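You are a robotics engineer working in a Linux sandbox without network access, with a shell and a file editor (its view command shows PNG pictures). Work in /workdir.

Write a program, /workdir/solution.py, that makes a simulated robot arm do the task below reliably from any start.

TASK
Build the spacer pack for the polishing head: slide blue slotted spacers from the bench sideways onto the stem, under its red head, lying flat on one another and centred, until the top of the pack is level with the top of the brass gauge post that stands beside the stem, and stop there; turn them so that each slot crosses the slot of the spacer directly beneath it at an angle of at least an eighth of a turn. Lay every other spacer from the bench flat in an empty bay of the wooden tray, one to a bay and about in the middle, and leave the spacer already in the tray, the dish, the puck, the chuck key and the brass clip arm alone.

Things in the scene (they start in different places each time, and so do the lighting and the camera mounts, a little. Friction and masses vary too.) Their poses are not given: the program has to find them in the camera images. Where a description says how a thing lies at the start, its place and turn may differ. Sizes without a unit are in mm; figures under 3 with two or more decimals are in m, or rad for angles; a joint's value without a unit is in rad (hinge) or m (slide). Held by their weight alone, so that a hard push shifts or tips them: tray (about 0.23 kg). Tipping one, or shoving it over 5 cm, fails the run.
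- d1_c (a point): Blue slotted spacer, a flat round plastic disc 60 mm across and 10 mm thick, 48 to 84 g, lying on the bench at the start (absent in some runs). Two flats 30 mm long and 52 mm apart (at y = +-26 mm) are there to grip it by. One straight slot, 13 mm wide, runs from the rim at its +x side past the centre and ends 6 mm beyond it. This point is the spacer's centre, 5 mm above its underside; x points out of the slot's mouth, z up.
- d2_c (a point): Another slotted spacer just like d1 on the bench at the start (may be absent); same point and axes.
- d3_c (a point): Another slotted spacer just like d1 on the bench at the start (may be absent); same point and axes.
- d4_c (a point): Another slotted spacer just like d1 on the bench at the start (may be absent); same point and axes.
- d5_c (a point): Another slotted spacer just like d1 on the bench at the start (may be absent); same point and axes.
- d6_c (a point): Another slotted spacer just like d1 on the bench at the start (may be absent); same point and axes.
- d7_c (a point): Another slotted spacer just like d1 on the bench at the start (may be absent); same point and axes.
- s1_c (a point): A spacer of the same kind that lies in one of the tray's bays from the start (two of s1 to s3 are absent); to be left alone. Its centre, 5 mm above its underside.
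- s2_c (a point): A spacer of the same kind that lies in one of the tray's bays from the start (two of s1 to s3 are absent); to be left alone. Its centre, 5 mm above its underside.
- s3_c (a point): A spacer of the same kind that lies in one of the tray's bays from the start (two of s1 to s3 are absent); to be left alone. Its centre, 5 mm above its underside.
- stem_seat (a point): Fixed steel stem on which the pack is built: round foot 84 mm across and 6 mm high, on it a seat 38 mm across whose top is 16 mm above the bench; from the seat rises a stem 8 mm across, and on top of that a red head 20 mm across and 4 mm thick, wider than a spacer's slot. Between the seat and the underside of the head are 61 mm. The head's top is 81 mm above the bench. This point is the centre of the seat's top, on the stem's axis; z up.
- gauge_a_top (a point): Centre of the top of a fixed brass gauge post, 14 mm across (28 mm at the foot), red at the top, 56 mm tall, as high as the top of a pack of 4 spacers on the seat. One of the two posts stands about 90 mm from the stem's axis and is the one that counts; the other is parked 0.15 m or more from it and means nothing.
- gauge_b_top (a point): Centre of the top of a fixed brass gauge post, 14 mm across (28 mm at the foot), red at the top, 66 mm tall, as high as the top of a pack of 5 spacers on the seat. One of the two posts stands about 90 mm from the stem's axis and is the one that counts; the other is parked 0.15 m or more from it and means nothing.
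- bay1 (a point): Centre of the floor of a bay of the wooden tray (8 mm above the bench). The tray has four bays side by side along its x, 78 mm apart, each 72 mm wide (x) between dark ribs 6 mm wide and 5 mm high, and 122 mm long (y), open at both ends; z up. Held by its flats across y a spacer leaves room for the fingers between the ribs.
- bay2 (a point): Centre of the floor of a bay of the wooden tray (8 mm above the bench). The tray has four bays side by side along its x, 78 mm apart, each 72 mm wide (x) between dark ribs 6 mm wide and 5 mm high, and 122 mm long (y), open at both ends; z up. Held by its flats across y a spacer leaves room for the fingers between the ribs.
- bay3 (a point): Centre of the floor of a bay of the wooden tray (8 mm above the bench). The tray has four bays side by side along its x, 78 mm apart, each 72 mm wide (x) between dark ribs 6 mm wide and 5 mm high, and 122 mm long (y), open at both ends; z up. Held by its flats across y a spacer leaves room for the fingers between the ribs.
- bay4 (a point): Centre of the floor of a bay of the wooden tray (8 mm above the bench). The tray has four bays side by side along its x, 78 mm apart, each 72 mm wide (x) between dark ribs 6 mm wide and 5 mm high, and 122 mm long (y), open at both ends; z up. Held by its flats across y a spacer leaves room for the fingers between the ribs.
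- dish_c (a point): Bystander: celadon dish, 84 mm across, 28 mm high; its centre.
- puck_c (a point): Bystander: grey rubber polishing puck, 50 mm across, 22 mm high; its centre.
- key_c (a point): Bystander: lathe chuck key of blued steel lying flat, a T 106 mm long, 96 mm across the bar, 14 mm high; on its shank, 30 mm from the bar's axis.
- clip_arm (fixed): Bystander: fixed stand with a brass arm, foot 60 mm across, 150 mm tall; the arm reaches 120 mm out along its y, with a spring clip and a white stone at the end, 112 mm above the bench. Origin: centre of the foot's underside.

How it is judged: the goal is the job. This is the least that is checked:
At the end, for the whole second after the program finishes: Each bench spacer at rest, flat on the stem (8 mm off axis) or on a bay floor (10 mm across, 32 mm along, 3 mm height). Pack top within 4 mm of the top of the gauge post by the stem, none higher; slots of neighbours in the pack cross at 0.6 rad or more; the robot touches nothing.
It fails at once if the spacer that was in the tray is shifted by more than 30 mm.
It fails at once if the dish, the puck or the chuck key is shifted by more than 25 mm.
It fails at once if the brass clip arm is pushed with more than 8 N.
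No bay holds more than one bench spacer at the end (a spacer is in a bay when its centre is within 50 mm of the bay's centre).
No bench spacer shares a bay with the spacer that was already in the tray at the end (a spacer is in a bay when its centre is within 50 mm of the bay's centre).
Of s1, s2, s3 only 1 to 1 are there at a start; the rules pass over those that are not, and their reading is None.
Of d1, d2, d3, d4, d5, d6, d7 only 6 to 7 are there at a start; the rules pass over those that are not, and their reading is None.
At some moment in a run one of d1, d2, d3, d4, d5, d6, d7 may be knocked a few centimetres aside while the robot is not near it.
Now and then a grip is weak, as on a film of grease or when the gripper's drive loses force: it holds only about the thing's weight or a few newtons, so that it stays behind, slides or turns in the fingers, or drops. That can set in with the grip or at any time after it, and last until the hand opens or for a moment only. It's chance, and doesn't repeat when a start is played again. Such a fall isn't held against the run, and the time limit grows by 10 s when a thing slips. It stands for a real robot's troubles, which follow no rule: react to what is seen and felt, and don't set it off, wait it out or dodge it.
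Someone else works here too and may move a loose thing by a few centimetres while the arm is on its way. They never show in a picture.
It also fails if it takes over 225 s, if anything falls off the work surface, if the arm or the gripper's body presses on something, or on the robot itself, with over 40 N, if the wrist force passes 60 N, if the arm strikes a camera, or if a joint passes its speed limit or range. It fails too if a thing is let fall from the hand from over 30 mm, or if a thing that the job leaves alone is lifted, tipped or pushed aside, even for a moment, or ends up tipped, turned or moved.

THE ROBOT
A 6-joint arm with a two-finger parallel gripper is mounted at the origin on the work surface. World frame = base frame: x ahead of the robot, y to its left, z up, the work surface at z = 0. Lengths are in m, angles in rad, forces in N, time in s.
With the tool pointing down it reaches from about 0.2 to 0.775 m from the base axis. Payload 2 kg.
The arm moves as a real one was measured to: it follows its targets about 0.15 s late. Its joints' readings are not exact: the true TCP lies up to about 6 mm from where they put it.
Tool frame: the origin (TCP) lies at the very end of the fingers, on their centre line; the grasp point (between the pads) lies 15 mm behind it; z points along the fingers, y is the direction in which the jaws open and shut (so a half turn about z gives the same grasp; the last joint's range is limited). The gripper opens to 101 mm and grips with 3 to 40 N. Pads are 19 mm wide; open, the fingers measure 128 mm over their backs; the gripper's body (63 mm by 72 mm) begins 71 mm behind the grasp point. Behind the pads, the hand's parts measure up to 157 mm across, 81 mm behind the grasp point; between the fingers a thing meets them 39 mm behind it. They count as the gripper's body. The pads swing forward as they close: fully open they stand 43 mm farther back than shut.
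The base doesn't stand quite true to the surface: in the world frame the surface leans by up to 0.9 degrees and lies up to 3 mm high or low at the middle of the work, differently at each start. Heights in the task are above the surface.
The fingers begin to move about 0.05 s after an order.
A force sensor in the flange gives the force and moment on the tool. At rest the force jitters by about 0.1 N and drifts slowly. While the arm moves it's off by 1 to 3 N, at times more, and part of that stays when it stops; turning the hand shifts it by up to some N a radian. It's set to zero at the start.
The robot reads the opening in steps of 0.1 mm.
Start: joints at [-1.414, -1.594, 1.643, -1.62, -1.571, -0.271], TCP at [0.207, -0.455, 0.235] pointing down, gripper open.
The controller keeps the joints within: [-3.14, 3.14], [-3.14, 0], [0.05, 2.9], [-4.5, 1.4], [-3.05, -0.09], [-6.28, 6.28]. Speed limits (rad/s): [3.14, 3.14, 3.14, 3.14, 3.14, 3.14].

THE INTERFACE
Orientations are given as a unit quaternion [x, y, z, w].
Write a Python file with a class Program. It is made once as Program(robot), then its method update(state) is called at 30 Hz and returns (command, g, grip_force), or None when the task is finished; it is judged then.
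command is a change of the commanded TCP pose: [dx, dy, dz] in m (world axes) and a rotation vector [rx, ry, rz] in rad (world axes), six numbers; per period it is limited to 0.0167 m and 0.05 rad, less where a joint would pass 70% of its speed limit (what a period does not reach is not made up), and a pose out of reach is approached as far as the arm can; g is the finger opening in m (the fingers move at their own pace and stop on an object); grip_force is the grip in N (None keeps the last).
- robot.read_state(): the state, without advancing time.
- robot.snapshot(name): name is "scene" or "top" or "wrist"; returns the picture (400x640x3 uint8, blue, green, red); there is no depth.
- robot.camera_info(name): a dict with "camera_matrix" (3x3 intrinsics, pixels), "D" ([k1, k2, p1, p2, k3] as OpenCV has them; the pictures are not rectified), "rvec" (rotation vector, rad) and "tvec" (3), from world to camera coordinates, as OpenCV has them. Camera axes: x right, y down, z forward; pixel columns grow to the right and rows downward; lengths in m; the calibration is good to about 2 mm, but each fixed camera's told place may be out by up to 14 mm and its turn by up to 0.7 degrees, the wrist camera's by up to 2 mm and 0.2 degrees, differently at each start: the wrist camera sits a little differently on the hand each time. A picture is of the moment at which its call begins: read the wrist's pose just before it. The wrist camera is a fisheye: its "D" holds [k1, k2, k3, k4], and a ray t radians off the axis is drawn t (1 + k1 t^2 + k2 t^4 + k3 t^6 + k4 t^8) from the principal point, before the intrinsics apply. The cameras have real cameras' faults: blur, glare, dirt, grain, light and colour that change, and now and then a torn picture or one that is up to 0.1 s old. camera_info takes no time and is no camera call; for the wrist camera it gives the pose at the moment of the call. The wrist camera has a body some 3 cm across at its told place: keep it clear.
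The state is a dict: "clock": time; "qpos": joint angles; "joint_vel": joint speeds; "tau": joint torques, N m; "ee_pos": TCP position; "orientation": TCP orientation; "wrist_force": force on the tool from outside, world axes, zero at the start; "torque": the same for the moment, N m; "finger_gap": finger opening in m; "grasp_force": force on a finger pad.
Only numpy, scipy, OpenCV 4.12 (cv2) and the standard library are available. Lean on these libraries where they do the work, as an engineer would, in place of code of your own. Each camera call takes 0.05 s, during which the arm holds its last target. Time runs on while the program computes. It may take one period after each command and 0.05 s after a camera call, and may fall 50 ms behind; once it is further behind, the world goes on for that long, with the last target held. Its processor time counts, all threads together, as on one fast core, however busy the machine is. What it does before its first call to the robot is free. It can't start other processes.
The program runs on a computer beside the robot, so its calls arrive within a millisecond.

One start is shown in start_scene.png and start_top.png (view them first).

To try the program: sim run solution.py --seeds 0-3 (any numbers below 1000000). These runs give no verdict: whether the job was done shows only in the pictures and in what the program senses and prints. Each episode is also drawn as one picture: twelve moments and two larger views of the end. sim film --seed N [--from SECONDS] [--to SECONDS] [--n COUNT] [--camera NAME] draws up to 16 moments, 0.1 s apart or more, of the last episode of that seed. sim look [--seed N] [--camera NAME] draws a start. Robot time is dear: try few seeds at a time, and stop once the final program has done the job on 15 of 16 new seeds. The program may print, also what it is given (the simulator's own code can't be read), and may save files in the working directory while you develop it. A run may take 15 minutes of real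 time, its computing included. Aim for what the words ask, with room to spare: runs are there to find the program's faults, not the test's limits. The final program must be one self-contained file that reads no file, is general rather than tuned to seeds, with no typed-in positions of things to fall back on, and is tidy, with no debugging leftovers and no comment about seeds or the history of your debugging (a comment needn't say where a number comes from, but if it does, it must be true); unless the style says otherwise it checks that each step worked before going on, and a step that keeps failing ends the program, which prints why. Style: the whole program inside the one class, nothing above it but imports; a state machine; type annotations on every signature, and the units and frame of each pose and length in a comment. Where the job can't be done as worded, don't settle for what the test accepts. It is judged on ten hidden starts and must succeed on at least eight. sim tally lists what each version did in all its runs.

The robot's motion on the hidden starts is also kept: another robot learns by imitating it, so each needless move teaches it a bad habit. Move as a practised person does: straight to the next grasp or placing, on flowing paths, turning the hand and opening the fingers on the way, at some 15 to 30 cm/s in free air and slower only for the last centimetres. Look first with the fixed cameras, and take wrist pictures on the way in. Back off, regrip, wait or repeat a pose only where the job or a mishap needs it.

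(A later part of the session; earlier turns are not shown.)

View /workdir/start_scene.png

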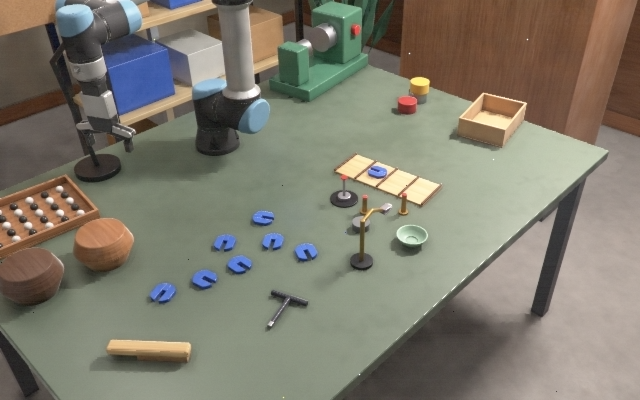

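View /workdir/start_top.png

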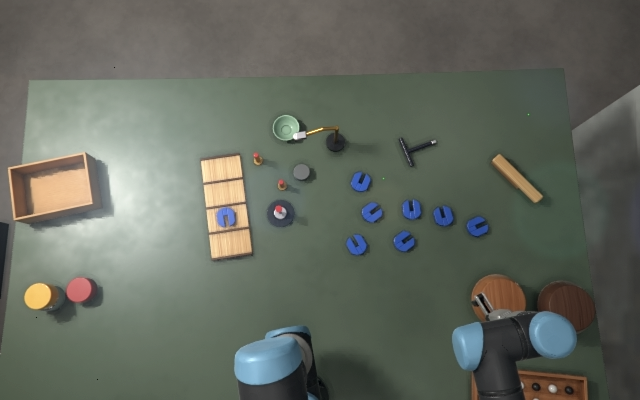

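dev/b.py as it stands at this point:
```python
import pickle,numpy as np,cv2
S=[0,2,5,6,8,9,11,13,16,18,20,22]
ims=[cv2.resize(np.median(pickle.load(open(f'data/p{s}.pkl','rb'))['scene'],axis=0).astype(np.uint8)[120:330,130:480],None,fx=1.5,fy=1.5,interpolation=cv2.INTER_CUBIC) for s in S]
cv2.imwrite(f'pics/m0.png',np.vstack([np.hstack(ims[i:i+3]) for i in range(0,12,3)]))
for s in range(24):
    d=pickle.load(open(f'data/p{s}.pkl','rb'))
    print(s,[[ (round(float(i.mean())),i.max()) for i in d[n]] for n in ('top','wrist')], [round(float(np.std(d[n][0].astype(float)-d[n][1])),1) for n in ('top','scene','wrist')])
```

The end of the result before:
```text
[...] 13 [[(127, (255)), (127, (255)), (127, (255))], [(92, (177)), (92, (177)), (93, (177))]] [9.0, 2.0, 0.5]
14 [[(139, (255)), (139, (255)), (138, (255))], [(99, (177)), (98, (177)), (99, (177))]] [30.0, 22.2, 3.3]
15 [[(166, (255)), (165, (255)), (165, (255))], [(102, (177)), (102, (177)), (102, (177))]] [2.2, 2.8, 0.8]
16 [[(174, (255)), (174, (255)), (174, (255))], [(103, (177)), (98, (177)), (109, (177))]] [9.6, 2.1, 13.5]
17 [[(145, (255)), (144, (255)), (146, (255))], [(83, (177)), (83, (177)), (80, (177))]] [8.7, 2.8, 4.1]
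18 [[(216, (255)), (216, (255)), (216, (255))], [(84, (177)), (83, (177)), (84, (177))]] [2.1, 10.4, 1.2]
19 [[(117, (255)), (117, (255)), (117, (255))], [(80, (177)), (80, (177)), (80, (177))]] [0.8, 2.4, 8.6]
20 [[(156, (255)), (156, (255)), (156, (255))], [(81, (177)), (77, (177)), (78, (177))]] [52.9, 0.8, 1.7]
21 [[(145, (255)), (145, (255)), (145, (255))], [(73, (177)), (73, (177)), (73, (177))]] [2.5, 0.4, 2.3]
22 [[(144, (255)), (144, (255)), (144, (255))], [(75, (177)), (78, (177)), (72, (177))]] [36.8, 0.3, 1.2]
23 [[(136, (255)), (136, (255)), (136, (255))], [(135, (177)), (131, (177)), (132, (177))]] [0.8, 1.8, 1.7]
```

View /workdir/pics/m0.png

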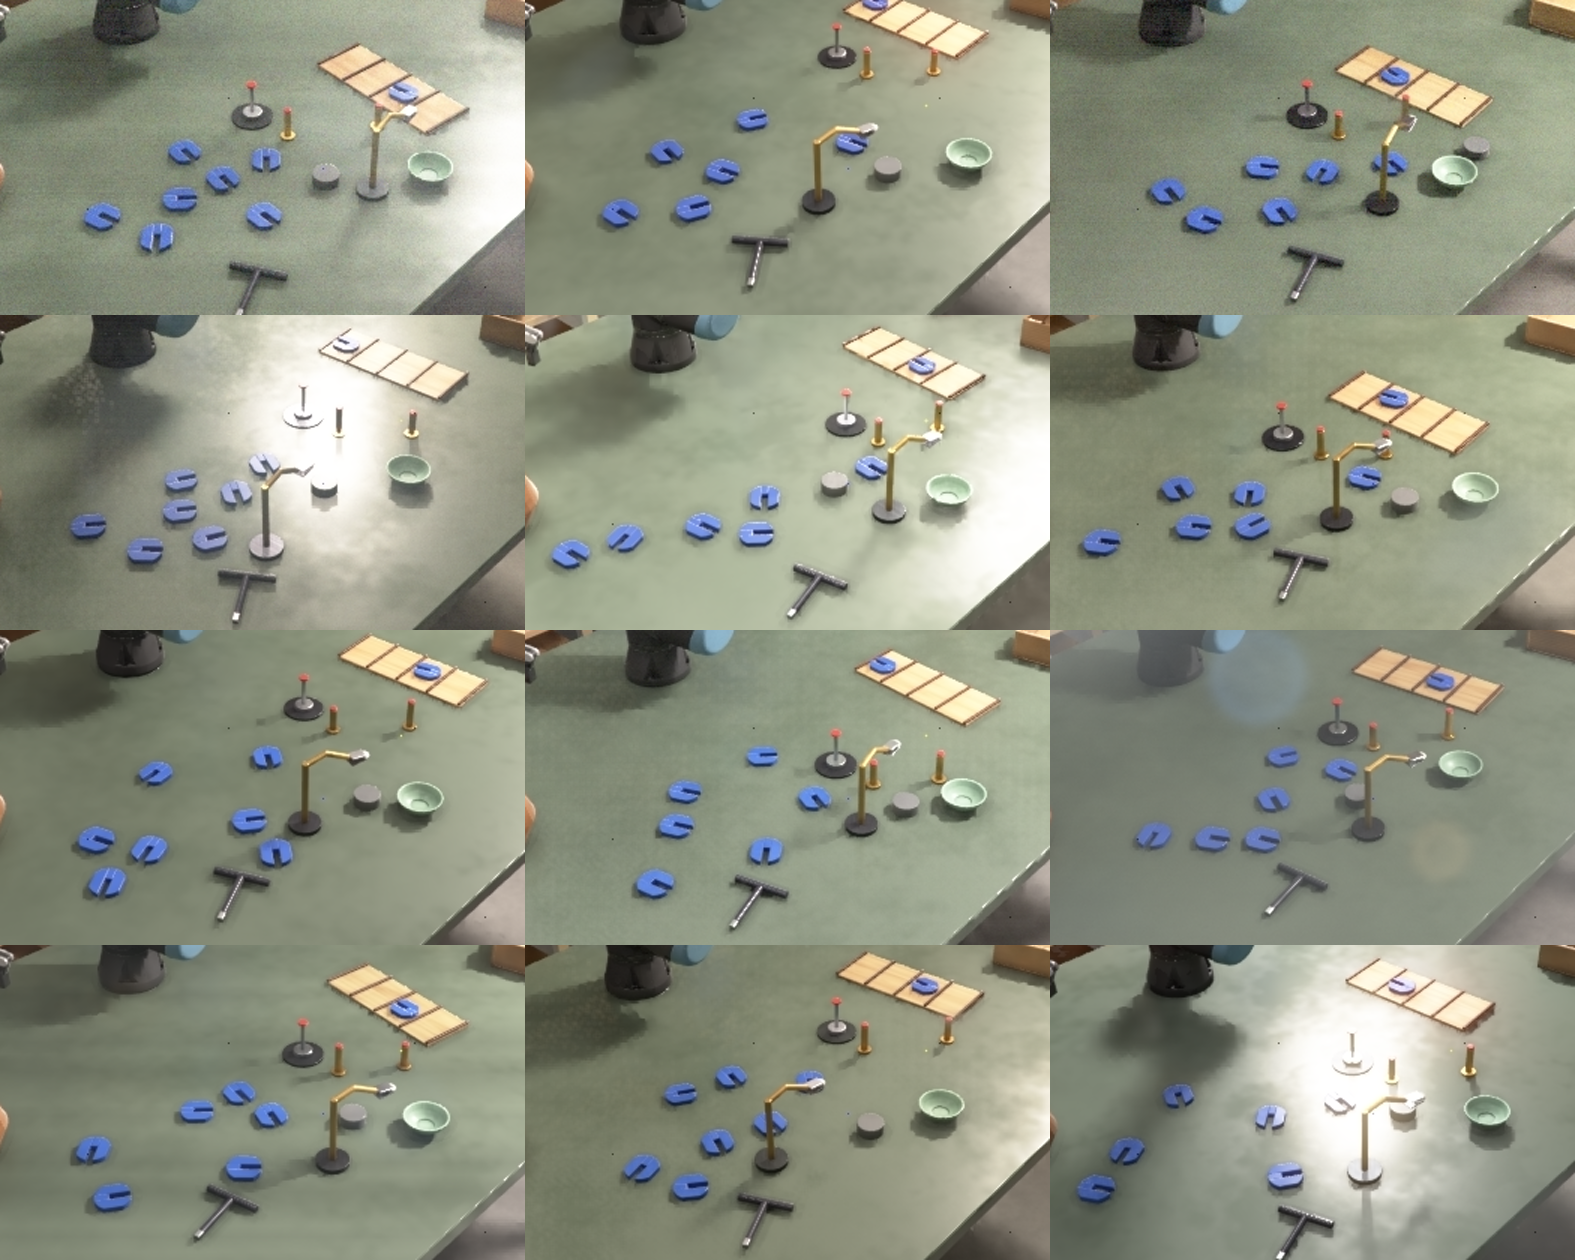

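```bash
cd /workdir; cat > dev/c.py <<'E'
import pickle,numpy as np,cv2
def ortho(img,info,z,res=.002):
    xs=np.arange(.2,.95,res);ys=np.arange(-.6,.6,res)
    X,Y=np.meshgrid(xs,ys,indexing='ij')
    P=np.stack([X,Y,np.full_like(X,z)],-1).reshape(-1,3)
    uv=cv2.projectPoints(P,info['rvec'],info['tvec'],info['camera_matrix'],info['D'])[0].reshape(*X.shape,2).astype(np.float32)
    return cv2.remap(img,uv[...,0],uv[...,1],cv2.INTER_LINEAR)
rows=[]
for s in [0,1,4,6]:
    d=pickle.load(open(f'data/p{s}.pkl','rb'))
    r=[]
    for n in ('top','scene'):
        o=ortho(np.median(d[n],axis=0).astype(np.uint8),d[n+'_info'],.008)
        for k in range(0,600,50): cv2.line(o,(k,0),(k,6),(0,0,255)); cv2.putText(o,'%.1f'%(-.6+k*.002),(k,18),0,.35,(0,0,255))
        for k in range(50,375,50): cv2.line(o,(0,k),(6,k),(0,0,255)); cv2.putText(o,'%.1f'%(.2+k*.002),(8,k),0,.35,(0,0,255))
        r.append(o)
    rows.append(np.hstack(r))
cv2.imwrite('pics/m0.png',np.vstack(rows))
E
python3 dev/c.py
```

View /workdir/pics/m0.png

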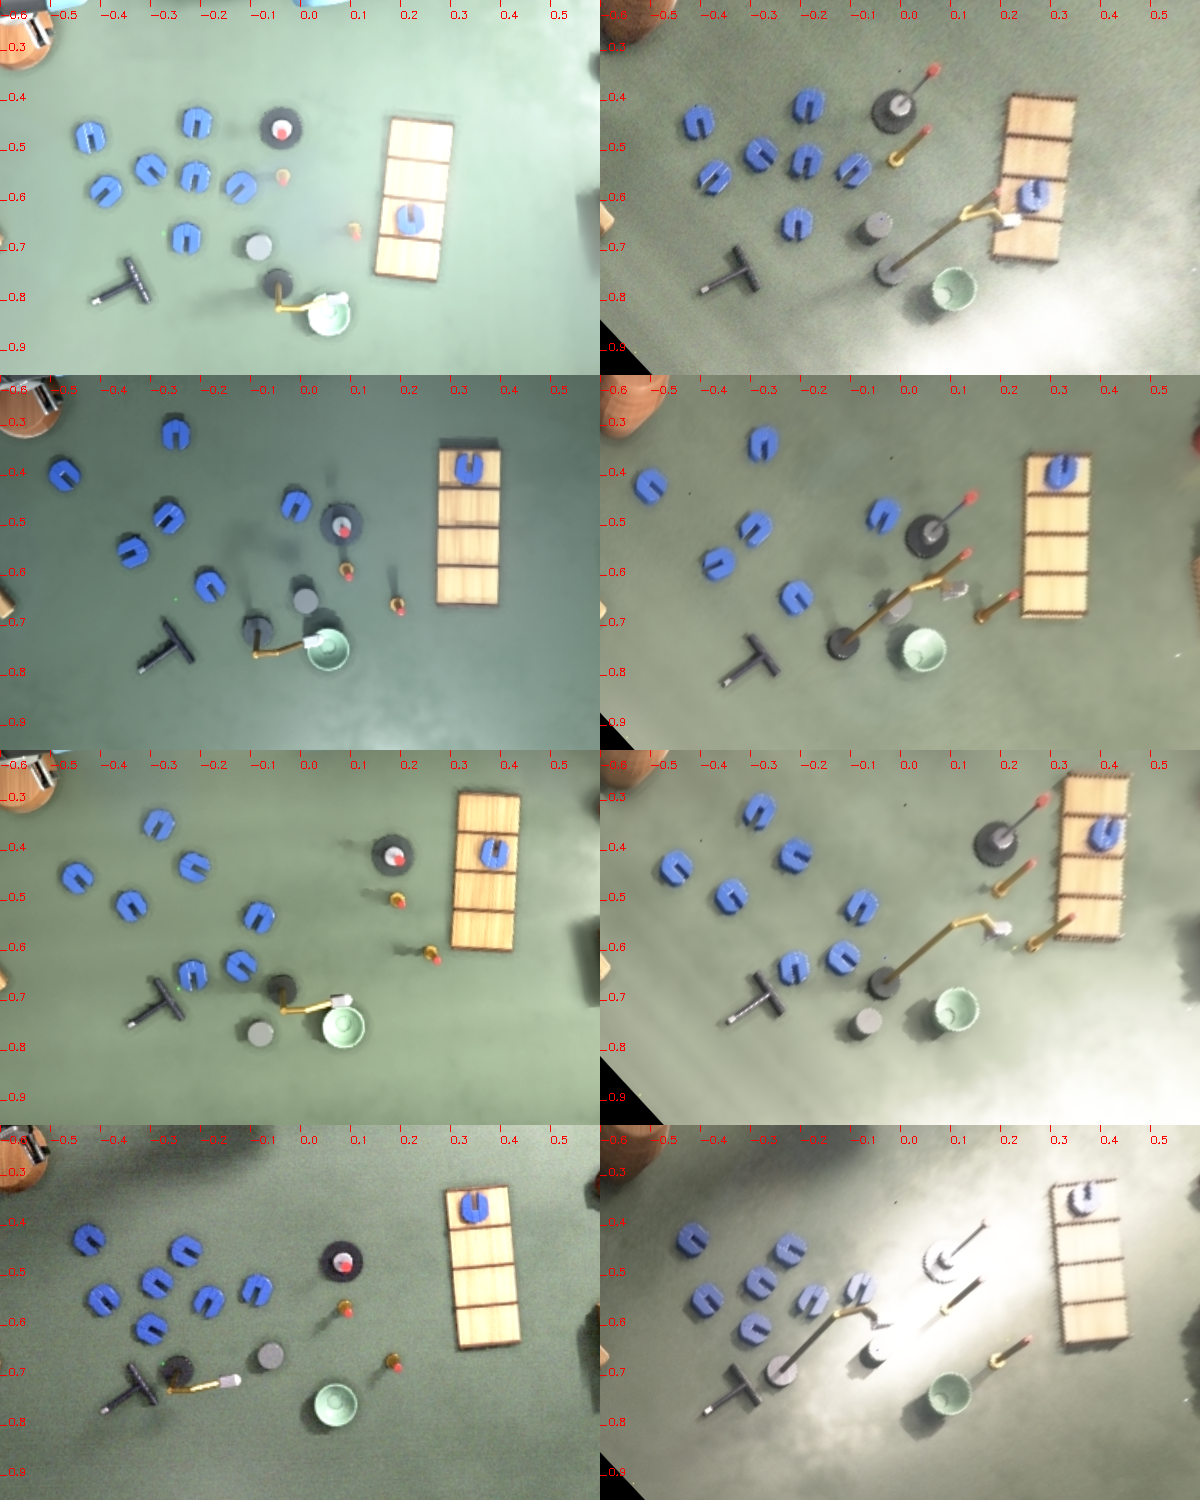

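```bash
cd /workdir; cat > dev/explore.py <<'E'
import numpy as np, cv2, pickle
from scipy.spatial.transform import Rotation as R
def ori(yaw,tilt): return R.from_euler('z',yaw)*R.from_euler('y',-tilt)*R.from_euler('x',np.pi)
class Program:
    def __init__(s, robot):
        s.r=robot; s.st=robot.read_state(); s.p=s.st['ee_pos'].copy(); s.R=R.from_quat(s.st['orientation']); s.g=.1; s.f=20
        s.gen=s.main(); s.log=[]; s.pics=[]
    def snap(s,tag):
        st=s.r.read_state(); i=s.r.camera_info('wrist'); s.pics.append((tag,st,i,s.r.snapshot('wrist')))
    def go(s,p,Rn,T,snap=0):
        p0=s.p.copy();R0=s.R;rv=(Rn*R0.inv()).as_rotvec();n=int(T*30)
        for k in range(1,n+1):
            u=k/n;u=u*u*(3-2*u)
            if snap and k%snap==0: s.snap('mv')
            yield p0+u*(np.array(p)-p0),R.from_rotvec(u*rv)*R0
    def wait(s,T):
        for k in range(int(T*30)): yield s.p,s.R
    def touch(s,tag,zmin=-.06,v=.015):
        yield from s.wait(.4)
        f0=s.st['wrist_force'].copy()
        while s.p[2]>zmin:
            yield s.p-[0,0,v/30],s.R
            if s.st['wrist_force'][2]-f0[2]>3: break
        print(tag,'gap',s.st['finger_gap'],'ee',s.st['ee_pos'].round(4),'cmd',s.p.round(4),(s.st['wrist_force']-f0).round(1),s.st['clock'])
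        z=s.st['ee_pos'][2]
        yield from s.go([s.p[0],s.p[1],z+.004],s.R,.2)
    def main(s):
        s.g=.0
        yield from s.go([.42,-.13,.1],ori(0,0),2.5,6)
        yield from s.go([.42,-.13,.015],ori(0,0),.8)
        yield from s.touch('t0')
        for g in (.03,.052,.064,.076):
            s.g=g; yield from s.wait(.3); yield from s.touch('t'); s.snap('gap')
        yield from s.go(s.p+[0,0,.02],ori(0,.21),.7); s.g=.052
        yield from s.touch('tilt12')
        s.g=.066
        yield from s.go([.42,-.1,.12],ori(0,.21),1,5)
        yield from s.go([.47,-.02,.1],ori(-.15,.21),1,5)
        yield from s.wait(.4); s.snap('sp')
        yield from s.go([.46,.07,.12],ori(0,.21),1,5)
        yield from s.wait(.4); s.snap('stem')
        yield from s.go([.51,.03,.1],ori(1.2,.21),1.5,5)
        yield from s.wait(.4); s.snap('stem')
        yield from s.go([.51,.32,.12],ori(0,.21),2,5)
        yield from s.go([.51,.32,.05],ori(0,.21),1,5)
        yield from s.wait(.4); s.snap('tray')
    def update(s,st):
        s.st=st
        try: p,Rn=next(s.gen)
        except StopIteration:
            pickle.dump((s.log,s.pics),open('/workdir/data/ex.pkl','wb')); return None
        c=np.r_[p-s.p,(Rn*s.R.inv()).as_rotvec()]; s.p=np.array(p); s.R=Rn
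        s.log.append((st,s.p,Rn.as_quat(),s.g))
        return c,s.g,s.f
E
sim run dev/explore.py --seeds 1
```

```text
seed 1: ran (27.18 s)
  peaks (forces smoothed over 0.04 s; joint_speed as a share of its limit): {'wrist_N': 50.81, 'joint_speed': 0.41}
  printed:
    t0 gap 0.0 ee [ 0.42   -0.13    0.0042] cmd [ 0.42  -0.13   0.002] [-3.2  0.9 14.6] 5.1667
    t gap 0.030024 ee [ 0.4201 -0.1302  0.0011] cmd [ 0.42   -0.13   -0.0013] [-8.8  5.1 25.9] 6.7
    t gap 0.052056 ee [ 0.42   -0.1301 -0.0041] cmd [ 0.42   -0.13   -0.0064] [-6.2  4.4 18.8] 8.4167
    t gap 0.064044 ee [ 0.42   -0.13   -0.0083] cmd [ 0.42   -0.13   -0.0106] [-2.6  2.3 11. ] 10.0667
    t gap 0.076032 ee [ 0.42   -0.13   -0.0141] cmd [ 0.42   -0.13   -0.0163] [-1.1  0.7  5.4] 11.8167
    tilt12 gap 0.052056 ee [ 0.4201 -0.1301 -0.0023] cmd [ 0.42   -0.13   -0.0046] [-6.1  3.3 13.7] 14.1333
seed 1 drawn, picture: /workdir/pics/film_27_1.png
1 run
```

```bash
cd /workdir; cat > dev/d.py <<'E'
import pickle,numpy as np,cv2
np.set_printoptions(precision=2,suppress=True,linewidth=200)
log,pics=pickle.load(open('data/ex.pkl','rb'))
for st,p,q,g in log:
    t=st['clock']
    if 4.9<t<5.7 or 0<t<1.5 or 13.9<t<14.6: print('%.3f'%t,st['ee_pos']*1000,p*1000,st['wrist_force'],'%.1f'%(st['finger_gap']*1000),st['grasp_force'])
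sel=[p for p in pics if p[0]!='mv'][1:]+[pics[5],pics[-10]]
print([p[0] for p in sel])
ims=[p[3] for p in sel][:9]
while len(ims)<10: ims.append(ims[0]*0)
cv2.imwrite('pics/m0.png',np.vstack([np.hstack(ims[i:i+2]) for i in range(0,8,2)]))
E
python3 dev/d.py
```

View /workdir/pics/m0.png

View /workdir/pics/film_27_1.png

```text
0.033 [ 207.44 -454.93  235.  ] [ 207.89 -454.25  234.71] [-0.08 -0.05  0.24] 100.8 0.0
0.067 [ 207.45 -454.93  235.  ] [ 208.43 -453.41  234.36] [-0.1   0.12  0.09] 100.0 0.0
0.100 [ 207.5  -454.87  234.98] [ 209.19 -452.26  233.88] [ 0.25 -0.12  0.19] 98.2 0.0
0.133 [ 207.61 -454.7   234.91] [ 210.15 -450.79  233.27] [-0.34 -0.1  -0.04] 95.9 0.0
0.167 [ 207.82 -454.37  234.75] [ 211.3  -449.02  232.54] [-0.24  0.44  0.44] 93.2 0.0
0.250 [ 208.88 -452.72  234.05] [ 212.65 -446.97  231.69] [ 0.14  0.21 -0.7 ] 84.8 0.0
0.283 [ 209.34 -452.03  233.77] [ 214.18 -444.63  230.71] [ 0.15 -0.11  0.19] 80.8 0.0
0.317 [ 209.89 -451.16  233.38] [ 215.89 -442.02  229.63] [-0.23 -0.06  0.62] 76.5 0.0
0.350 [ 210.65 -450.02  232.89] [ 217.77 -439.14  228.43] [-0.29 -0.05  0.69] 71.8 0.0
0.383 [ 211.62 -448.56  232.3 ] [ 219.82 -436.01  227.13] [-0.41 -0.49 -0.11] 66.9 0.0
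0.417 [ 212.81 -446.75  231.55] [ 222.02 -432.64  225.73] [-0.02  0.33  0.3 ] 61.6 0.0
0.500 [ 216.37 -441.32  229.3 ] [ 224.39 -429.03  224.23] [0.56 0.96 0.46] 47.3 0.0
0.533 [ 217.59 -439.48  228.57] [ 226.89 -425.19  222.64] [-0.74  0.51  0.12] 41.3 0.0
0.567 [ 218.89 -437.51  227.75] [ 229.55 -421.14  220.95] [0.43 0.12 0.73] 36.6 0.0
0.600 [ 220.45 -435.17  226.76] [ 232.33 -416.88  219.18] [ 0.   -0.31  0.11] 32.3 0.0
0.633 [ 222.27 -432.41  225.61] [ 235.25 -412.42  217.33] [-0.31  0.1  -0.46] 28.1 0.0
0.667 [ 224.34 -429.26  224.29] [ 238.29 -407.77  215.4 ] [-0.39  0.12 -0.44] 23.9 0.0
0.750 [ 230.02 -420.57  220.7 ] [ 241.45 -402.94  213.39] [ 1.    1.8  -1.51] 13.3 0.0
0.783 [ 231.87 -417.74  219.55] [ 244.72 -397.94  211.31] [ 0.32  0.4  -0.36] 9.0 0.0
0.817 [ 233.78 -414.86  218.36] [ 248.1  -392.77  209.17] [-0.08  0.5  -0.15] 4.8 0.0
0.850 [ 235.98 -411.55  216.98] [ 251.58 -387.46  206.96] [-0.21 -0.38  0.36] 0.9 0.0
0.883 [ 238.49 -407.76  215.38] [ 255.15 -382.    204.69] [-0.07  0.23  0.04] 0.1 0.0
0.917 [ 241.27 -403.55  213.62] [ 258.81 -376.41  202.37] [-0.09  0.23  0.03] 0.0 0.0
1.000 [ 248.58 -392.36  208.99] [ 262.55 -370.69  200.  ] [1.36 1.36 0.64] -0.0 0.0
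1.033 [ 250.9  -388.77  207.53] [ 266.36 -364.86  197.57] [0.31 0.06 0.88] -0.0 0.0
1.067 [ 253.29 -385.19  206.05] [ 270.25 -358.92  195.1 ] [-0.04  0.09  0.28] -0.0 0.0
1.100 [ 255.97 -381.16  204.35] [ 274.2  -352.88  192.6 ] [-0.26  0.17  0.22] -0.0 0.0
1.133 [ 258.98 -376.61  202.44] [ 278.2  -346.76  190.05] [-0.02  0.55  0.05] -0.0 0.0
1.167 [ 262.28 -371.62  200.35] [ 282.26 -340.55  187.48] [-0.24  0.48 -0.57] -0.0 0.0
1.250 [ 270.71 -358.66  194.97] [ 286.36 -334.28  184.87] [ 2.    2.12 -0.19] -0.0 0.0
1.283 [ 273.36 -354.55  193.29] [ 290.51 -327.95  182.24] [1.2  1.53 0.37] -0.0 0.0
1.317 [ 276.06 -350.49  191.61] [ 294.68 -321.57  179.59] [0.77 0.53 1.1 ] -0.0 0.0
1.350 [ 279.07 -345.97  189.73] [ 298.88 -315.14  176.92] [0.76 0.49 0.56] -0.0 0.0
1.383 [ 282.4  -340.94  187.61] [ 303.11 -308.69  174.24] [1.68 1.47 0.64] -0.0 0.0
1.417 [ 286.   -335.48  185.32] [ 307.35 -302.21  171.54] [ 1.65  1.19 -0.07] -0.0 0.0
4.933 [ 420.   -130.      7.71] [ 420. -130.    5.] [1.66 4.97 0.42] -0.0 0.0
4.967 [ 420.01 -129.99    7.22] [ 420.  -130.     4.5] [1.67 4.6  0.11] -0.0 0.0
5.000 [ 420.   -130.      6.72] [ 420. -130.    4.] [1.61 4.46 0.47] -0.0 0.0
5.033 [ 420.   -130.      6.22] [ 420.  -130.     3.5] [1.87 4.84 0.41] -0.0 0.0
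5.067 [ 420.   -130.      5.71] [ 420. -130.    3.] [1.75 4.56 0.45] -0.0 0.0
5.100 [ 420.   -130.      5.22] [ 420.  -130.     2.5] [ 1.87  5.41 -0.12] -0.0 0.0
5.133 [ 420.   -130.      4.71] [ 420. -130.    2.] [2.34 5.22 0.51] -0.0 0.0
5.167 [ 420.   -130.03    4.23] [ 420.   -130.      2.46] [-1.77  6.06 14.71] 0.0 7.6513557009457145
5.200 [ 420.06 -130.19    4.08] [ 420.   -130.      3.61] [-11.31  12.55  36.63] 0.1 18.132276151736733
5.233 [ 420.09 -130.24    4.02] [ 420.   -130.      5.11] [-15.92  15.18  47.27] 0.1 23.202374115062412
5.267 [ 420.1  -130.25    4.04] [ 420.   -130.      6.61] [-15.45  14.98  44.28] 0.1 21.786018978164066
5.300 [ 420.05 -130.18    4.15] [ 420.   -130.      7.76] [-9.39 11.37 27.57] 0.1 13.535836204828229
5.333 [ 420.03 -130.06    4.35] [ 420.   -130.      8.23] [-1.03  7.13  4.76] 0.0 2.3492522034212016
5.367 [ 420.02 -130.      4.75] [ 420.   -130.      8.23] [1.9  5.2  0.31] 0.0 0.0
5.400 [ 420.01 -129.99    5.46] [ 420.   -130.      8.23] [1.78 4.69 0.17] -0.0 0.0
5.433 [ 420.03 -130.      6.21] [ 420.   -130.      8.23] [2.1  4.76 0.16] 1.2 0.0
5.467 [ 420.06 -130.03    6.85] [ 420.   -130.      8.23] [1.6  5.06 0.4 ] 5.1 0.0
5.500 [ 420.06 -130.04    7.3 ] [ 420.   -130.      8.23] [1.86 4.65 0.26] 9.3 0.0
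5.533 [ 420.06 -130.04    7.62] [ 420.   -130.      8.23] [2.08 4.96 0.61] 13.5 0.0
5.567 [ 420.04 -130.03    7.83] [ 420.   -130.      8.23] [2.07 5.28 0.56] 17.7 0.0
5.600 [ 420.03 -130.02    7.97] [ 420.   -130.      8.23] [1.58 5.11 0.1 ] 21.9 0.0
5.633 [ 420.02 -130.01    8.05] [ 420.   -130.      8.23] [2.1  5.19 0.15] 26.1 0.0
5.667 [ 420.02 -130.01    8.12] [ 420.   -130.      8.23] [1.43 4.83 0.23] 29.5 0.0
13.933 [ 420.   -130.01    0.6 ] [ 420.   -130.     -2.12] [0.91 5.31 1.02] 51.9 0.0
13.967 [ 420.   -130.01    0.1 ] [ 420.   -130.     -2.62] [0.67 5.09 0.71] 51.9 0.0
14.000 [ 420.   -130.01   -0.4 ] [ 420.   -130.     -3.12] [1.23 5.04 1.14] 51.9 0.0
14.033 [ 420.   -130.01   -0.9 ] [ 420.   -130.     -3.62] [1.14 5.34 0.91] 51.9 0.0
14.067 [ 419.99 -130.     -1.41] [ 420.   -130.     -4.12] [0.86 4.83 1.48] 51.9 0.0
14.100 [ 420.01 -130.     -1.9 ] [ 420.   -130.     -4.62] [0.52 5.42 1.75] 51.9 0.3188754105940461
14.133 [ 420.08 -130.08   -2.3 ] [ 420.   -130.     -4.15] [-5.1   8.59 14.57] 52.1 6.799319264246151
14.167 [ 420.16 -130.17   -2.58] [ 420.   -130.     -2.98] [-13.86  13.86  32.57] 52.2 15.489677973109792
14.200 [ 420.22 -130.24   -2.76] [ 420.   -130.     -1.46] [-21.83  18.46  46.67] 52.3 22.64688998751808
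14.233 [ 420.23 -130.26   -2.78] [ 420.   -130.      0.06] [-23.43  19.09  48.62] 52.3 23.637339568231255
14.267 [ 420.19 -130.19   -2.64] [ 420.   -130.      1.23] [-16.88  15.76  34.79] 52.3 16.83633067252231
14.300 [ 420.12 -130.09   -2.32] [ 420.  -130.     1.7] [-7.17 10.13 15.4 ] 52.2 7.1791985764866695
14.333 [ 420.04 -130.     -1.83] [ 420.   -129.9     2.08] [0.72 4.76 1.11] 52.1 0.1692971686134115
14.367 [ 420.03 -129.99   -1.11] [ 420.   -129.62    3.21] [0.73 5.01 0.81] 51.9 0.0
14.400 [ 420.02 -129.99   -0.33] [ 420.   -129.16    5.01] [0.8  5.15 1.19] 53.1 0.0
14.433 [ 420.04 -129.93    0.43] [ 420.   -128.54    7.45] [0.84 5.12 0.57] 57.0 0.0
14.467 [ 420.01 -129.83    1.26] [ 420.   -127.78   10.46] [0.62 5.43 0.45] 61.2 0.0
14.550 [ 419.98 -129.28    4.17] [ 420.   -126.88   14.  ] [0.86 5.24 0.83] 66.0 0.0
14.583 [ 420.   -129.03    5.35] [ 420.   -125.86   18.02] [0.65 5.21 0.26] 66.0 0.0
['gap', 'gap', 'gap', 'sp', 'stem', 'stem', 'tray', 'mv', 'mv']
```

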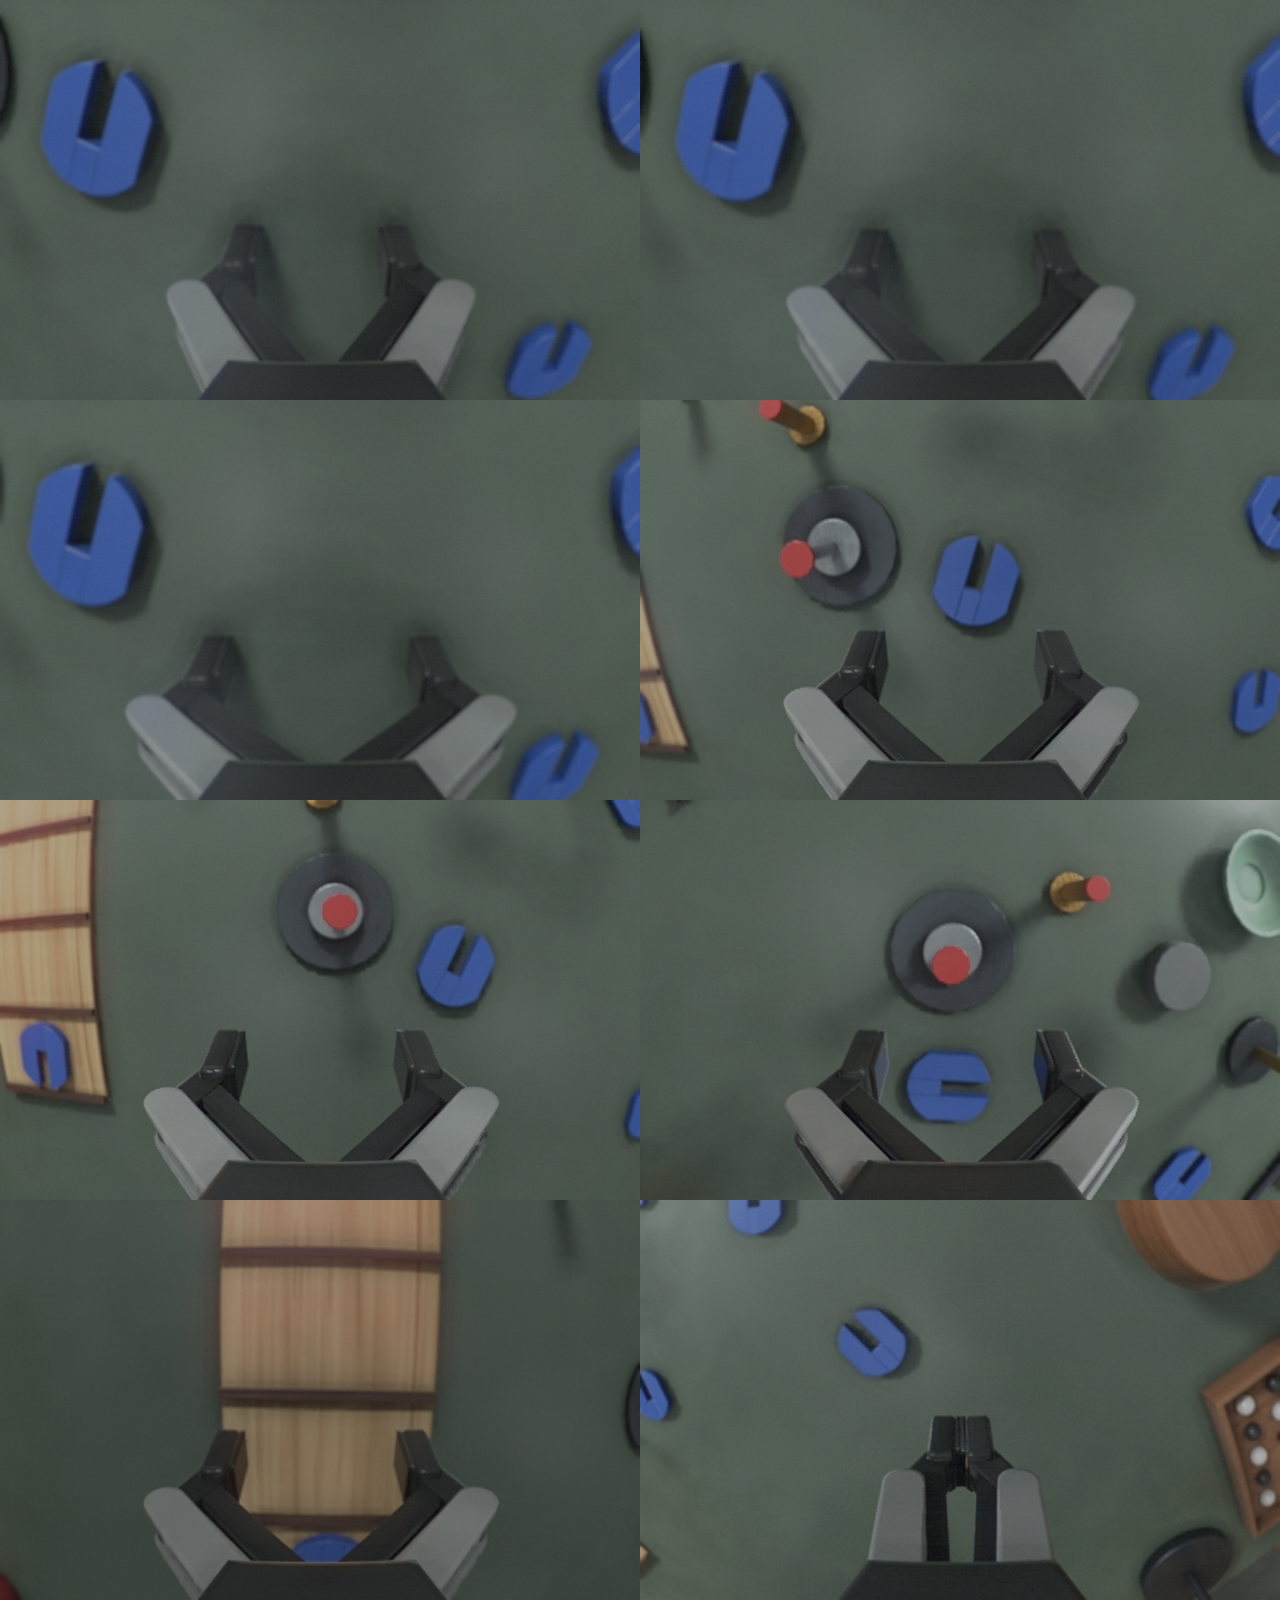

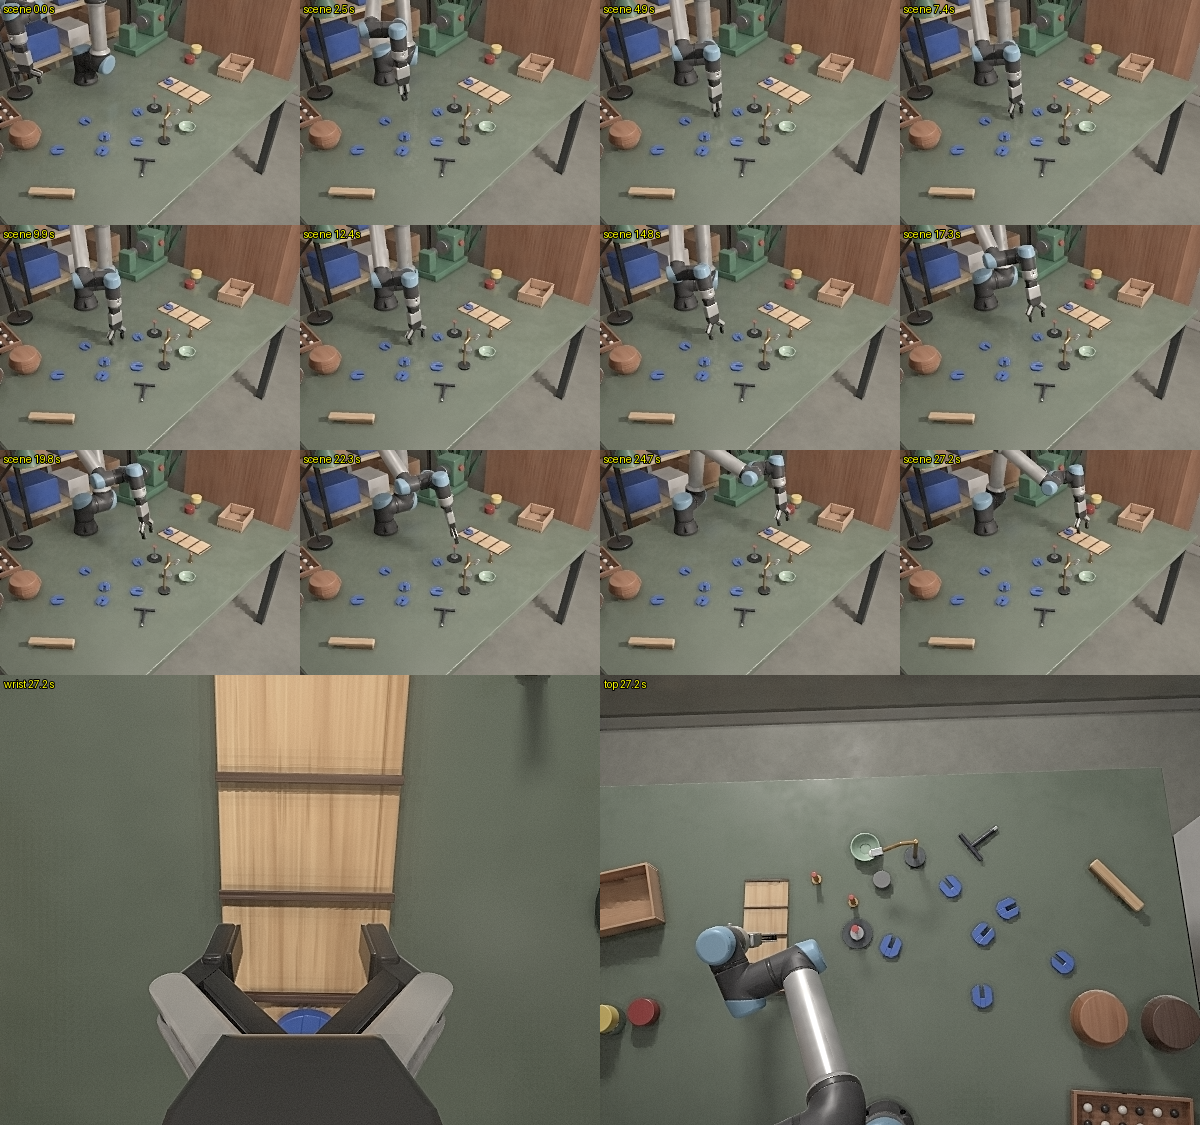

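```bash
cd /workdir; cat > dev/sv.py <<'E'
import pickle,numpy as np,cv2,time,sys
from types import SimpleNamespace as NS
from scipy import ndimage
cv2.setNumThreads(1)
def mkview(img,info,fish=False):
    R=cv2.Rodrigues(np.array(info['rvec']))[0]
    return NS(img=img.astype(np.float32),K=info['camera_matrix'],D=info['D'],R=R,eye=-R.T@info['tvec'],fish=fish)
RES=.0025; ORG=np.array([.15,-.65]); SH=(300,520)
def plan(v,img,z,org=ORG,shape=SH,res=RES):
    H=v.R@np.array([[0,res,org[0]-v.eye[0]],[res,0,org[1]-v.eye[1]],[0,0,z-v.eye[2]]])
    f=cv2.fisheye.initUndistortRectifyMap if v.fish else cv2.initUndistortRectifyMap
    mx,my=f(v.K,v.D,np.linalg.inv(H),np.eye(3),shape[::-1],cv2.CV_32FC1)
    return cv2.remap(img,mx,my,cv2.INTER_LINEAR,borderMode=cv2.BORDER_REPLICATE)
def blue(i): return i[...,0]-.65*i[...,2]-.35*i[...,1]
def red(i): return i[...,2]-i[...,1]-np.maximum(i[...,1]-i[...,0],0)
def brass(i): return i[...,2]-i[...,0]
def grid(h,res=RES):
    a=np.arange(-round(h/res),round(h/res)+1)*res
    return np.meshgrid(a,a,indexing='ij')
def ncc(img,t,floor):
    t=(t-t.mean()).astype(np.float32); t/=np.linalg.norm(t)
    c=cv2.filter2D(img,-1,t); k=t.shape[::-1]
    var=cv2.blur(img*img,k)-cv2.blur(img,k)**2
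    return c/np.sqrt(t.size*(np.maximum(var,0)+floor**2))
def disc(r,h):
    X,Y=grid(h); return np.clip((r-np.hypot(X,Y))/RES+.5,0,1)
def peaks(s,thr,rad=.04):
    k=2*int(rad/RES)+1
    ij=np.argwhere((s>=cv2.dilate(s,np.ones((k,k),np.uint8)))&(s>thr))
    return sorted([(round(float(s[i,j]),2),i,j) for i,j in ij],reverse=True)
if __name__=='__main__':
  for s in range(24):
    d=pickle.load(open(f'data/p{s}.pkl','rb'))
    vs=[mkview(np.median(d[n],axis=0),d[n+'_info']) for n in ('top','scene')]
    t=time.time()
    out=[]
    for v in vs:
        b=plan(v,blue(v.img),.009)
        sc=ncc(b,disc(.028,.04)-.6*disc(.008,.04),6)
        out.append([(p[0],int(cv2.blur(b,(15,15))[p[1],p[2]])) for p in peaks(sc,.4)])
    print(s,'%.3f'%(time.time()-t)); print('  ',out[0]); print('  ',out[1])
E
python3 dev/sv.py
```

```text
0 0.071
   [(0.88, 99), (0.86, 100), (0.86, 96), (0.86, 82), (0.86, 93), (0.86, 92), (0.85, 90), (0.84, 48), (0.68, 74), (0.56, 12), (0.55, 0), (0.53, 31), (0.45, -1), (0.43, -4), (0.42, -10), (0.41, -4)]
   [(0.87, 81), (0.86, 75), (0.86, 86), (0.84, 76), (0.84, 77), (0.84, 81), (0.83, 65), (0.81, 46), (0.46, -12), (0.46, -14), (0.45, -1), (0.41, 0)]
1 0.065
   [(0.89, 111), (0.89, 105), (0.88, 110), (0.88, 107), (0.88, 111), (0.88, 109), (0.87, 100), (0.72, 72), (0.55, 66), (0.54, 75), (0.53, 15), (0.48, 17), (0.45, 2), (0.41, 0)]
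   [(0.87, 98), (0.87, 97), (0.86, 96), (0.84, 95), (0.84, 95), (0.83, 87), (0.82, 88), (0.44, -4), (0.42, -19), (0.41, -1)]
2 0.070
   [(0.89, 72), (0.88, 88), (0.88, 89), (0.88, 84), (0.88, 82), (0.87, 88), (0.87, 86), (0.54, 49), (0.51, 56), (0.47, -4), (0.46, 58), (0.42, -13), (0.41, -9)]
   [(0.88, 87), (0.88, 85), (0.87, 86), (0.87, 86), (0.86, 80), (0.85, 71), (0.84, 59), (0.52, -20), (0.45, -15), (0.44, -5), (0.42, -4), (0.42, -47), (0.41, -24)]
3 0.065
   [(0.88, 104), (0.88, 106), (0.87, 103), (0.87, 63), (0.87, 101), (0.87, 105), (0.83, 94), (0.73, 74), (0.65, 10), (0.61, -4), (0.52, -1), (0.52, 27), (0.49, -1), (0.4, -7)]
   [(0.9, 86), (0.89, 84), (0.89, 79), (0.88, 82), (0.88, 80), (0.87, 79), (0.86, 65), (0.48, -45), (0.44, -15), (0.43, -20), (0.43, -1), (0.43, -16), (0.41, -7), (0.4, -42)]
4 0.050
   [(0.91, 83), (0.9, 102), (0.89, 105), (0.89, 101), (0.89, 101), (0.89, 100), (0.89, 87), (0.88, 95), (0.59, 44), (0.58, 61), (0.54, -5), (0.48, 41), (0.46, 51), (0.45, -15), (0.43, -4), (0.43, -13)]
   [(0.87, 91), (0.86, 82), (0.86, 79), (0.86, 88), (0.86, 91), (0.84, 83), (0.83, 67), (0.83, 82), (0.46, -5), (0.45, -7), (0.45, -15), (0.43, 0), (0.41, -10), (0.41, -18)]
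5 0.049
   [(0.89, 123), (0.89, 96), (0.89, 125), (0.88, 125), (0.88, 118), (0.86, 114), (0.84, 110), (0.69, 77), (0.53, 33), (0.5, -3), (0.49, 49), (0.43, -2), (0.43, 49), (0.41, 13), (0.41, 12)]
   [(0.88, 93), (0.87, 93), (0.86, 91), (0.86, 88), (0.86, 89), (0.85, 85), (0.65, 58), (0.46, -6), (0.44, -5), (0.43, -17), (0.42, -2), (0.42, 0), (0.42, -17)]
6 0.045
   [(0.89, 107), (0.89, 103), (0.89, 101), (0.88, 100), (0.88, 105), (0.88, 89), (0.87, 105), (0.87, 111), (0.62, 64), (0.53, 1), (0.45, 26), (0.44, -8), (0.43, -2), (0.41, -37), (0.4, -44)]
   [(0.87, 54), (0.86, 49), (0.86, 53), (0.85, 45), (0.85, 50), (0.8, 34), (0.74, 18), (0.66, 7), (0.48, -2), (0.46, -3), (0.44, -10), (0.42, -8)]
7 0.040
   [(0.88, 108), (0.88, 105), (0.87, 102), (0.87, 101), (0.86, 99), (0.86, 103), (0.84, 50), (0.6, -5), (0.6, -6), (0.58, 36), (0.53, 0), (0.49, -33), (0.49, 17), (0.49, 61), (0.47, -41), (0.44, -45), (0.44, -15), (0.42, -6), (0.4, -17)]
   [(0.88, 75), (0.88, 77), (0.86, 74), (0.85, 67), (0.85, 70), (0.85, 73), (0.82, 64), (0.46, 0), (0.46, 7), (0.44, -12)]
8 0.048
   [(0.89, 53), (0.88, 63), (0.87, 65), (0.87, 58), (0.87, 57), (0.86, 57), (0.85, 56), (0.53, 50), (0.44, 32)]
   [(0.9, 75), (0.89, 86), (0.89, 86), (0.88, 88), (0.86, 65), (0.85, 70), (0.85, 45), (0.47, -6), (0.47, -1), (0.46, -9), (0.45, -4), (0.45, -29), (0.44, -21), (0.42, -13), (0.42, -16), (0.41, -20)]
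9 0.043
   [(0.86, 71), (0.86, 82), (0.85, 70), (0.84, 64), (0.84, 70), (0.83, 55), (0.75, 51), (0.64, 23), (0.54, 3), (0.53, 0), (0.43, -2), (0.43, 0)]
   [(0.88, 83), (0.88, 80), (0.87, 77), (0.86, 80), (0.86, 78), (0.85, 79), (0.85, 74), (0.5, -7), (0.47, -18), (0.46, -2), (0.46, -23), (0.44, -6), (0.43, -11)]
10 0.045
   [(0.88, 99), (0.88, 103), (0.88, 96), (0.87, 93), (0.87, 92), (0.87, 90), (0.85, 60), (0.58, -9), (0.53, 34), (0.51, 5), (0.51, -6), (0.49, -7), (0.47, -4), (0.47, 22), (0.44, -7), (0.43, -8), (0.41, 0)]
   [(0.88, 78), (0.88, 82), (0.87, 82), (0.87, 81), (0.85, 65), (0.84, 74), (0.76, 74), (0.52, 0), (0.45, -17), (0.43, -11), (0.43, -12), (0.43, -2)]
11 0.055
   [(0.84, 61), (0.82, 57), (0.8, 55), (0.78, 47), (0.76, 40), (0.72, 26), (0.69, 28), (0.58, 19), (0.51, 12), (0.42, -3)]
   [(0.88, 95), (0.88, 89), (0.88, 93), (0.88, 94), (0.88, 98), (0.86, 84), (0.86, 80), (0.86, 95), (0.54, -15), (0.45, -5), (0.42, -20), (0.42, -13), (0.41, -21), (0.4, -2)]
12 0.058
   [(0.89, 109), (0.88, 108), (0.88, 104), (0.88, 102), (0.87, 104), (0.87, 77), (0.87, 95), (0.86, 86), (0.67, 51), (0.61, -1), (0.6, -4), (0.54, -13), (0.53, 42), (0.49, -22), (0.49, -40), (0.49, 27), (0.46, 0), (0.45, -1), (0.45, -13), (0.44, -15), (0.43, -13), (0.43, 0)]
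   [(0.88, 86), (0.88, 87), (0.88, 84), (0.87, 90), (0.87, 80), (0.86, 83), (0.86, 78), (0.85, 79), (0.46, -16), (0.44, -4), (0.42, -1)]
13 0.043
   [(0.88, 98), (0.88, 95), (0.88, 94), (0.88, 92), (0.88, 88), (0.87, 96), (0.87, 93), (0.67, 54), (0.55, 55), (0.54, 64), (0.45, -8), (0.44, -4), (0.43, 54), (0.41, 2)]
   [(0.89, 97), (0.88, 96), (0.87, 99), (0.87, 95), (0.86, 90), (0.86, 99), (0.85, 90), (0.45, -17), (0.43, -3), (0.41, -14), (0.4, -1)]
14 0.045
   [(0.89, 115), (0.89, 88), (0.88, 100), (0.88, 113), (0.88, 113), (0.88, 113), (0.87, 107), (0.58, 72), (0.45, -6), (0.45, 58), (0.45, 65), (0.4, -5)]
   [(0.88, 83), (0.88, 92), (0.87, 93), (0.86, 94), (0.86, 82), (0.86, 91), (0.84, 89), (0.48, -17), (0.43, -5), (0.42, -14), (0.42, -15)]
15 0.047
   [(0.89, 114), (0.88, 112), (0.88, 106), (0.88, 93), (0.88, 110), (0.87, 103), (0.86, 80), (0.66, 56), (0.63, 50), (0.58, 0), (0.55, 17), (0.49, -7), (0.49, -11), (0.49, 33), (0.45, -14), (0.44, -26), (0.43, 47), (0.43, 39), (0.41, -12), (0.4, 0)]
   [(0.89, 91), (0.88, 93), (0.87, 95), (0.87, 94), (0.86, 92), (0.84, 89), (0.84, 90), (0.47, -2), (0.43, -16), (0.43, -12), (0.42, -3), (0.41, -10)]
16 0.053
   [(0.89, 105), (0.88, 105), (0.88, 100), (0.87, 93), (0.87, 94), (0.87, 59), (0.87, 104), (0.52, 27), (0.51, -9), (0.51, 31), (0.5, -53), (0.48, 0), (0.45, -60), (0.45, 11), (0.43, -18), (0.41, -2), (0.41, -19)]
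   [(0.87, 67), (0.87, 67), (0.87, 73), (0.87, 69), (0.85, 76), (0.85, 71), (0.85, 77), (0.47, -6), (0.41, -1)]
17 0.055
   [(0.89, 119), (0.89, 95), (0.89, 114), (0.89, 78), (0.89, 112), (0.88, 115), (0.88, 116), (0.88, 116), (0.67, 74), (0.58, 53), (0.46, -5), (0.46, -20), (0.45, 35), (0.44, -24), (0.42, -4)]
   [(0.88, 79), (0.87, 60), (0.87, 80), (0.87, 79), (0.86, 72), (0.86, 79), (0.83, 53), (0.74, 20), (0.55, 0), (0.52, -5), (0.47, -13), (0.46, -8), (0.44, 2), (0.43, -3), (0.42, -2), (0.42, -10), (0.41, -15)]
18 0.046
   [(0.88, 100), (0.87, 89), (0.87, 100), (0.86, 94), (0.86, 84), (0.86, 82), (0.8, 54), (0.76, 61), (0.5, 0), (0.47, 0), (0.46, 32), (0.43, 0), (0.41, -9), (0.41, -10), (0.4, 0)]
   [(0.89, 92), (0.89, 87), (0.88, 94), (0.87, 95), (0.87, 94), (0.87, 89), (0.85, 89), (0.47, -3), (0.46, 0), (0.43, -3), (0.43, -10), (0.42, -15)]
19 0.048
   [(0.89, 87), (0.89, 90), (0.88, 93), (0.88, 86), (0.88, 88), (0.88, 85), (0.88, 79), (0.88, 81), (0.62, 64), (0.59, 62), (0.52, 65), (0.48, 1), (0.47, 66), (0.46, -6), (0.42, -9), (0.42, -6)]
   [(0.86, 74), (0.85, 82), (0.85, 78), (0.85, 80), (0.85, 83), (0.84, 80), (0.84, 74), (0.68, 73), (0.42, -13)]
20 0.047
   [(0.88, 127), (0.87, 116), (0.87, 117), (0.86, 103), (0.86, 64), (0.85, 115), (0.84, 101), (0.84, 103), (0.68, 23), (0.64, 68), (0.49, 62), (0.44, -4), (0.44, 25), (0.43, -1)]
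   [(0.9, 85), (0.89, 83), (0.88, 78), (0.87, 79), (0.87, 73), (0.87, 83), (0.72, 39), (0.72, 55), (0.42, -8), (0.41, -10), (0.41, -15), (0.41, -21), (0.4, -6)]
21 0.048
   [(0.88, 96), (0.88, 56), (0.87, 101), (0.87, 99), (0.87, 94), (0.87, 91), (0.87, 91), (0.65, 52), (0.6, 60), (0.52, 51), (0.45, -4), (0.45, -5), (0.45, -15), (0.45, -39), (0.43, -49), (0.43, -13), (0.41, -27)]
   [(0.84, 42), (0.83, 40), (0.83, 40), (0.83, 40), (0.83, 41), (0.81, 37), (0.8, 40), (0.43, 19), (0.42, 0)]
22 0.054
   [(0.89, 97), (0.88, 111), (0.88, 85), (0.87, 95), (0.87, 83), (0.86, 98), (0.84, 52), (0.6, 0), (0.6, 59), (0.58, -4), (0.56, -3), (0.55, -13), (0.5, -4), (0.47, 36), (0.46, 41), (0.42, -8), (0.41, -8), (0.4, 2)]
   [(0.88, 61), (0.87, 69), (0.86, 63), (0.83, 19), (0.82, 55), (0.81, 45), (0.43, -28), (0.4, -12)]
23 0.047
   [(0.89, 112), (0.89, 110), (0.89, 109), (0.88, 114), (0.88, 105), (0.88, 105), (0.88, 95), (0.86, 49), (0.53, 39), (0.51, -7), (0.49, 52), (0.48, -5), (0.45, -50), (0.42, -14), (0.4, 0)]
   [(0.89, 81), (0.88, 77), (0.88, 78), (0.88, 79), (0.88, 79), (0.86, 70), (0.85, 70), (0.85, 70), (0.54, -5), (0.44, -13), (0.44, -16), (0.44, -18), (0.4, -8), (0.4, -2)]
```

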